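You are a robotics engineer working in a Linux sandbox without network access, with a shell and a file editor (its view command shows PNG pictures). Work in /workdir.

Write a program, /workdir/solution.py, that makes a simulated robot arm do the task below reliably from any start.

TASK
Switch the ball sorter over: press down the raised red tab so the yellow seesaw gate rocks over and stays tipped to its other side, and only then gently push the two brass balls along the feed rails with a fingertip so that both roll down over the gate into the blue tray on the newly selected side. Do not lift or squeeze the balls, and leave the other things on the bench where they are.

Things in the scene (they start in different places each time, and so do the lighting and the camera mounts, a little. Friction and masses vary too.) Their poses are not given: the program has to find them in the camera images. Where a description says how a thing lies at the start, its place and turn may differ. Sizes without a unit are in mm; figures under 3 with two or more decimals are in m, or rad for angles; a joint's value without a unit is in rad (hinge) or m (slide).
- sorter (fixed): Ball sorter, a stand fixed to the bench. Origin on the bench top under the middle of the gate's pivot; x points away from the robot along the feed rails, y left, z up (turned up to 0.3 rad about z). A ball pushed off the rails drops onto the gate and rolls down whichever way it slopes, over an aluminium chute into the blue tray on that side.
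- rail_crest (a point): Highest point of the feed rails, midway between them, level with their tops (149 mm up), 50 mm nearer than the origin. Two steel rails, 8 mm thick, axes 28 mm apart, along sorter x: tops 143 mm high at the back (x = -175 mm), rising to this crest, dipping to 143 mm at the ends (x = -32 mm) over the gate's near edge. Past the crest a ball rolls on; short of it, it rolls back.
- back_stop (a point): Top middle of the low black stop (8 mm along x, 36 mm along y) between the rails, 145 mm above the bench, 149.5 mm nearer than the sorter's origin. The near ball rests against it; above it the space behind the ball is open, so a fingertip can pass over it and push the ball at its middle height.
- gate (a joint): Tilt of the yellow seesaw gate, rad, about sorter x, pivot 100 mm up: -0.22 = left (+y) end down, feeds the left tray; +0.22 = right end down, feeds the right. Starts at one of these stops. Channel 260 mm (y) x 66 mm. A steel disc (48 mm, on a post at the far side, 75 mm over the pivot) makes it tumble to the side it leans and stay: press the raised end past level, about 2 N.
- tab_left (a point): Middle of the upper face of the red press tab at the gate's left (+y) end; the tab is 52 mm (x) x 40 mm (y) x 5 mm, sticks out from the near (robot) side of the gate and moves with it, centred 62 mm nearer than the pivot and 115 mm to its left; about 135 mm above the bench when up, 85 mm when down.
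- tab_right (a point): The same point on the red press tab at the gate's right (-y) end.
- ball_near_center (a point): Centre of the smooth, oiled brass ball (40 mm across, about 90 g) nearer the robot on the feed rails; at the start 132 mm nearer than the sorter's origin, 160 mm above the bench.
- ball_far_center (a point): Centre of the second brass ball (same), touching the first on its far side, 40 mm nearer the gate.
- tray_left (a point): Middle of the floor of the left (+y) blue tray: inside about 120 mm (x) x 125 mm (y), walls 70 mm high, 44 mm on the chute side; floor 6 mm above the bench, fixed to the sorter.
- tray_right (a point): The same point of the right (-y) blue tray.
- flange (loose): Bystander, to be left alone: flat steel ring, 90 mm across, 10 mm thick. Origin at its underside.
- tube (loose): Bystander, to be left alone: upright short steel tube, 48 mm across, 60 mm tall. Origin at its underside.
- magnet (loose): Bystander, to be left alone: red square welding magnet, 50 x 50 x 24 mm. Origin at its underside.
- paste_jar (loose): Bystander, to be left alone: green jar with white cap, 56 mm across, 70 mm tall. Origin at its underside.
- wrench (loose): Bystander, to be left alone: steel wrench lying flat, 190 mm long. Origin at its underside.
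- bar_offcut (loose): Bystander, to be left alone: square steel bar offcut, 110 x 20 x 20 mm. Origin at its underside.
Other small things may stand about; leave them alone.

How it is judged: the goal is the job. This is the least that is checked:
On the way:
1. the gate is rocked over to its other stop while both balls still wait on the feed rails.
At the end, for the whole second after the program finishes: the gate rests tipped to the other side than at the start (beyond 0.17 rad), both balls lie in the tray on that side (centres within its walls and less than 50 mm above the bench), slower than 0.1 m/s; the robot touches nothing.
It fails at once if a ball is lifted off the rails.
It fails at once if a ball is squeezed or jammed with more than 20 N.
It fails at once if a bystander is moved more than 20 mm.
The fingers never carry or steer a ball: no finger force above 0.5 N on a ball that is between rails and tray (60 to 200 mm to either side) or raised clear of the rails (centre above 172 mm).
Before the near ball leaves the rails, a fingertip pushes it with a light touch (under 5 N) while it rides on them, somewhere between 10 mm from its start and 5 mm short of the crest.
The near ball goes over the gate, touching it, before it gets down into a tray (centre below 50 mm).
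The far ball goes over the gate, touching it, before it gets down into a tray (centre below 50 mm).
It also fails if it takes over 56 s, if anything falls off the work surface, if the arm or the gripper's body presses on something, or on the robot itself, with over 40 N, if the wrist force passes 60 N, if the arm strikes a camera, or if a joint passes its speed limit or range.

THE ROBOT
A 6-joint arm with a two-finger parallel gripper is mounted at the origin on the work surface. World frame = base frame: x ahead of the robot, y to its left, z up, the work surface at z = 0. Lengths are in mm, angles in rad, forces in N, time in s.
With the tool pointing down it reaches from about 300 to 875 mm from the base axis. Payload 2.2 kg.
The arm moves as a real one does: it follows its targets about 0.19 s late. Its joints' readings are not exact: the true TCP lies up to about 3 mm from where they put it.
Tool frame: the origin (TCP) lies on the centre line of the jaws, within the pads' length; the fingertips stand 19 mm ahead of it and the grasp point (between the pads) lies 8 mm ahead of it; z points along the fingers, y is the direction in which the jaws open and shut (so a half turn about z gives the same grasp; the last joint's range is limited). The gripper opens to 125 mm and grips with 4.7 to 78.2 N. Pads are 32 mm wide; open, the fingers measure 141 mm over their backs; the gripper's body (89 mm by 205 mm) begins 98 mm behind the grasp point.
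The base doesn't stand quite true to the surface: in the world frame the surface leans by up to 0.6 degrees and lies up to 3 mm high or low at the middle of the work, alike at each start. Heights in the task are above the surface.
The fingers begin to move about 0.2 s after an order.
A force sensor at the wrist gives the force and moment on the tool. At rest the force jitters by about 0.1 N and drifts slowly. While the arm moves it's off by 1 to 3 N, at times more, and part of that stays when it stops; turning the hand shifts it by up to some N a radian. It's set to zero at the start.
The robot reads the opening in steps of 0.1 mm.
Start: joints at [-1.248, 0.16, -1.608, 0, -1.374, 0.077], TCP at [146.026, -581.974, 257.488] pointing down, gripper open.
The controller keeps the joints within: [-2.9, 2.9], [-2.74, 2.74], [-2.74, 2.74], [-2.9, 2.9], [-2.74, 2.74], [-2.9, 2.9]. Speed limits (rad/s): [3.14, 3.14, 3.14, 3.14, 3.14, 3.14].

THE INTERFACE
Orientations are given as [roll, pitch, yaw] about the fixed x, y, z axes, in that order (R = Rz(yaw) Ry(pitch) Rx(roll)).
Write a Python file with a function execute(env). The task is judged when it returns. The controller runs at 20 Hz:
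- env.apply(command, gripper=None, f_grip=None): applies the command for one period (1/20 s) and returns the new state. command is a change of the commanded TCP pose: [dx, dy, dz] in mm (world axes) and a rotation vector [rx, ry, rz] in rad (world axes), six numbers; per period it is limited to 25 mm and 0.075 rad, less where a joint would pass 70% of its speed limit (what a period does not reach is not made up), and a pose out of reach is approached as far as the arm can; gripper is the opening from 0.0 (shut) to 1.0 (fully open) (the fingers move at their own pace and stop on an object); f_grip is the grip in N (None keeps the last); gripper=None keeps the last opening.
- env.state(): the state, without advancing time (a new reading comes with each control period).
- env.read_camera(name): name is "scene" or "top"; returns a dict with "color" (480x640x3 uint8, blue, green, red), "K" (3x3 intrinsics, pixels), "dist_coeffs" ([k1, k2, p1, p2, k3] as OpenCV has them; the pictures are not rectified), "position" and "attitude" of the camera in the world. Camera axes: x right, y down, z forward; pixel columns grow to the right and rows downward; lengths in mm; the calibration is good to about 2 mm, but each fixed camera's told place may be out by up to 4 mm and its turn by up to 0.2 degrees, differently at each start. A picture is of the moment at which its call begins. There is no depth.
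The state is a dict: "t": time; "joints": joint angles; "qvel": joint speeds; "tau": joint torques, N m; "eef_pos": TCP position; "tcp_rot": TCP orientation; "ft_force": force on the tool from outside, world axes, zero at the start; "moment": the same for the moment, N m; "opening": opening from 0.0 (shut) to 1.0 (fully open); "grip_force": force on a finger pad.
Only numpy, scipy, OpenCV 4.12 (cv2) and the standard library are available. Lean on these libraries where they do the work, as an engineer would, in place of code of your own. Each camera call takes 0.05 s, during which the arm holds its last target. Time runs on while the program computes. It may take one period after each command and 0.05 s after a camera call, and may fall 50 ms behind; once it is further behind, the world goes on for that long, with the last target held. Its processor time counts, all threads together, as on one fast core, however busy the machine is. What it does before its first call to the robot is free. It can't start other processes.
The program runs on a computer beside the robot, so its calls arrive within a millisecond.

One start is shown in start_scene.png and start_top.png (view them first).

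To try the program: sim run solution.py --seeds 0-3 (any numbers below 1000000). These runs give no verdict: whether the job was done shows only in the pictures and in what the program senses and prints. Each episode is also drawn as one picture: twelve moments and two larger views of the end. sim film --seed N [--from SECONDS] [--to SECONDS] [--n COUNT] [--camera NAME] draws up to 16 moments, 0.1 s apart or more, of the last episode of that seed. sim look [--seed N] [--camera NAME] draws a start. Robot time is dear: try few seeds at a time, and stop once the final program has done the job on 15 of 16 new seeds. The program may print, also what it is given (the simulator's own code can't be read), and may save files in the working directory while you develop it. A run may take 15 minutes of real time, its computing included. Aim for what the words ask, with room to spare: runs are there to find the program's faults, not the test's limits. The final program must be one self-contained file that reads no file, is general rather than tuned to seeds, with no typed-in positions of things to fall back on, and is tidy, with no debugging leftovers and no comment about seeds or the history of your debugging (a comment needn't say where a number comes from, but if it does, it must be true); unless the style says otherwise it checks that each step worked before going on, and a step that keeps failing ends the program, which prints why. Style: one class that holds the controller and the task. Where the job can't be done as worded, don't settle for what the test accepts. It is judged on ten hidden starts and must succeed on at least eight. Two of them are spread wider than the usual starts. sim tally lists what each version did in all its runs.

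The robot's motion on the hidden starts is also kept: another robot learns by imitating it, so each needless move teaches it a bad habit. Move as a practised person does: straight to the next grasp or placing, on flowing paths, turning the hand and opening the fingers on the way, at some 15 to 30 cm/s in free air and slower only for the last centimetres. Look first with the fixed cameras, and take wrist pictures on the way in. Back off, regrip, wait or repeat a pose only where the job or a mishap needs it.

View /workdir/start_scene.png

View /workdir/start_top.png

```bash
cd /workdir; ls -la; sim --help; nproc; python3 --version
```

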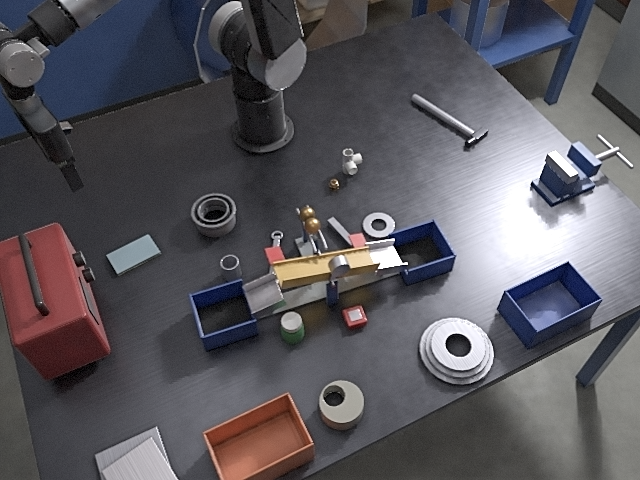

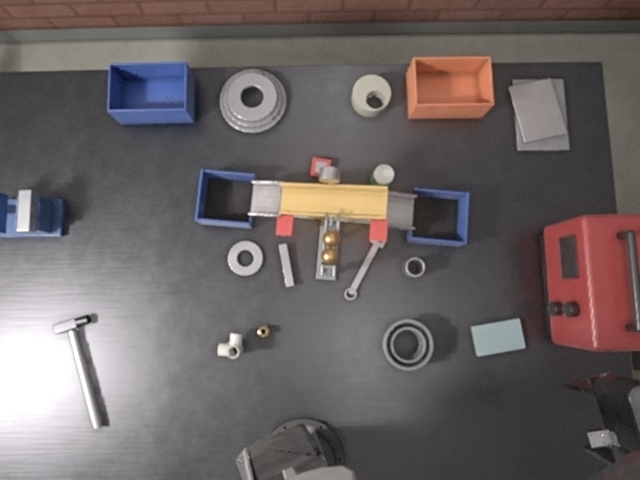

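```text
total 840
drwxr-xr-x  3 agent agent   4096 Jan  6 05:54 .
drwxr-xr-x 23 root  root    4096 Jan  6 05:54 ..
drwxr-xr-x  2 agent agent   4096 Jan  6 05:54 pics
-rw-r--r--  1 agent agent 468988 Jan  1  1970 start_scene.png
-rw-r--r--  1 agent agent 375618 Jan  1  1970 start_top.png
usage: sim [-h] {run,look,film,tally} ...

positional arguments:
  {run,look,film,tally}

options:
  -h, --help            show this help message and exit
4
Python 3.13.15
```

```bash
cd /workdir; for c in run look film tally; do sim $c --help; done; ls pics
cat > grab.py <<'E'
import pickle, numpy as np, time, os
def execute(env):
    s=env.state(); print(s)
    d={n:env.read_camera(n) for n in ("scene","top")}
    d['top2']=env.read_camera('top')
    d['state']=s
    for n in ("scene","top"): print({k:v for k,v in d[n].items() if k!='color'})
    os.makedirs('data',exist_ok=True)
    pickle.dump(d,open('data/%d.pkl'%time.time_ns(),'wb'))
E
sim run grab.py --seeds 0-1; ls data pics
```

```text
usage: sim run [-h] [--seeds SEEDS] [--film] program

positional arguments:
  program

options:
  -h, --help     show this help message and exit
  --seeds SEEDS
  --film
usage: sim look [-h] [--seed SEED] [--camera CAMERA]

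options:
  -h, --help       show this help message and exit
  --seed SEED
  --camera CAMERA
usage: sim film [-h] [--seed SEED] [--from START] [--to STOP] [--n N]
                [--camera CAMERA]

options:
  -h, --help       show this help message and exit
  --seed SEED
  --from START
  --to STOP
  --n N
  --camera CAMERA
usage: sim tally [-h] [program]

positional arguments:
  program

options:
  -h, --help  show this help message and exit
seed 0: ran (1.45 s)
  peaks (forces smoothed over 0.04 s; joint_speed as a share of its limit): {'wrist_N': 0.11, 'joint_speed': 0.0}
  printed:
    {'t': 0.0, 'joints': array([-1.24834324,  0.16012575, -1.61810106,  0.00236332, -1.37379788,
            0.07668049]), 'qvel': array([ 0.00031361,  0.00010382, -0.0015114 , -0.00082584, -0.00101182,
            0.00010012]), 'tau': array([ 2.84317253e-01, -4.40305096e+01,  3.02095180e+01, -1.77759651e+00,
           -1.24174053e-01,  3.63443411e-03]), 'eef_pos': array([ 145.2230915 , -576.91332412,  251.85759084]), 'tcp_rot': array([-3.14008589,  0.01057909, -1.32549041]), 'ft_force': array([0., 0., 0.]), 'moment': array([-6.94845687e-05, -9.77670080e-04,  5.91402799e-04]), 'grip_force': 0.0, 'opening': 0.9999840051183622}
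    {'K': array([[620.73341724,   0.        , 333.11711107],
           [  0.        , 620.73341724, 238.29251182],
           [  0.        ,   0.        ,   1.        ]]), 'dist_coeffs': array([0.01287987, 0.        , 0.        , 0.        , 0.        ]), 'position': array([1445.25943445, -472.8505742 , 1376.07479364]), 'attitude': array([-2.46974375e+00, -1.90349751e-04,  1.11512475e+00])}
    {'K': array([[481.21643918,   0.        , 309.53697837],
           [  0.        , 481.21643918, 238.227583  ],
           [  0.        ,   0.        ,   1.        ]]), 'dist_coeffs': array([-0.01900405,  0.        ,  0.        ,  0.        ,  0.        ]), 'position': array([ 385.12024432,  -26.47168296, 1259.34513042]), 'attitude': array([-3.00075503e+00, -1.66397485e-03, -1.55838159e+00])}
seed 1: ran (1.45 s)
  peaks (forces smoothed over 0.04 s; joint_speed as a share of its limit): {'wrist_N': 0.11, 'joint_speed': 0.0}
  printed:
    {'t': 0.0, 'joints': array([-1.2483351 ,  0.16013321, -1.61811241,  0.00235522, -1.37379558,
            0.07670202]), 'qvel': array([-0.00033883,  0.00056374, -0.00137225, -0.00047244,  0.0008037 ,
            0.00092335]), 'tau': array([ 2.86224002e-01, -4.40420398e+01,  3.02138698e+01, -1.77629072e+00,
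           -1.14457682e-01,  8.30544870e-03]), 'eef_pos': array([ 145.22331123, -576.90813796,  251.84763753]), 'tcp_rot': array([-3.14009529,  0.01059497, -1.32550223]), 'ft_force': array([0., 0., 0.]), 'moment': array([0.01133175, 0.00755407, 0.00426993]), 'grip_force': 0.0, 'opening': 0.9999840051183622}
    {'K': array([[620.73341724,   0.        , 333.11711107],
           [  0.        , 620.73341724, 238.29251182],
           [  0.        ,   0.        ,   1.        ]]), 'dist_coeffs': array([0.01287987, 0.        , 0.        , 0.        , 0.        ]), 'position': array([1428.56247518, -452.68338513, 1378.52170525]), 'attitude': array([-2.49727733,  0.01626364,  1.09683918])}
    {'K': array([[481.21643918,   0.        , 309.53697837],
           [  0.        , 481.21643918, 238.227583  ],
           [  0.        ,   0.        ,   1.        ]]), 'dist_coeffs': array([-0.01900405,  0.        ,  0.        ,  0.        ,  0.        ]), 'position': array([ 386.83322222,   -6.57353948, 1242.78044802]), 'attitude': array([-2.99661641, -0.02892647, -1.55647376])}
2 run
data:
1799214912594557290.pkl
1799214912616023549.pkl

pics:
```

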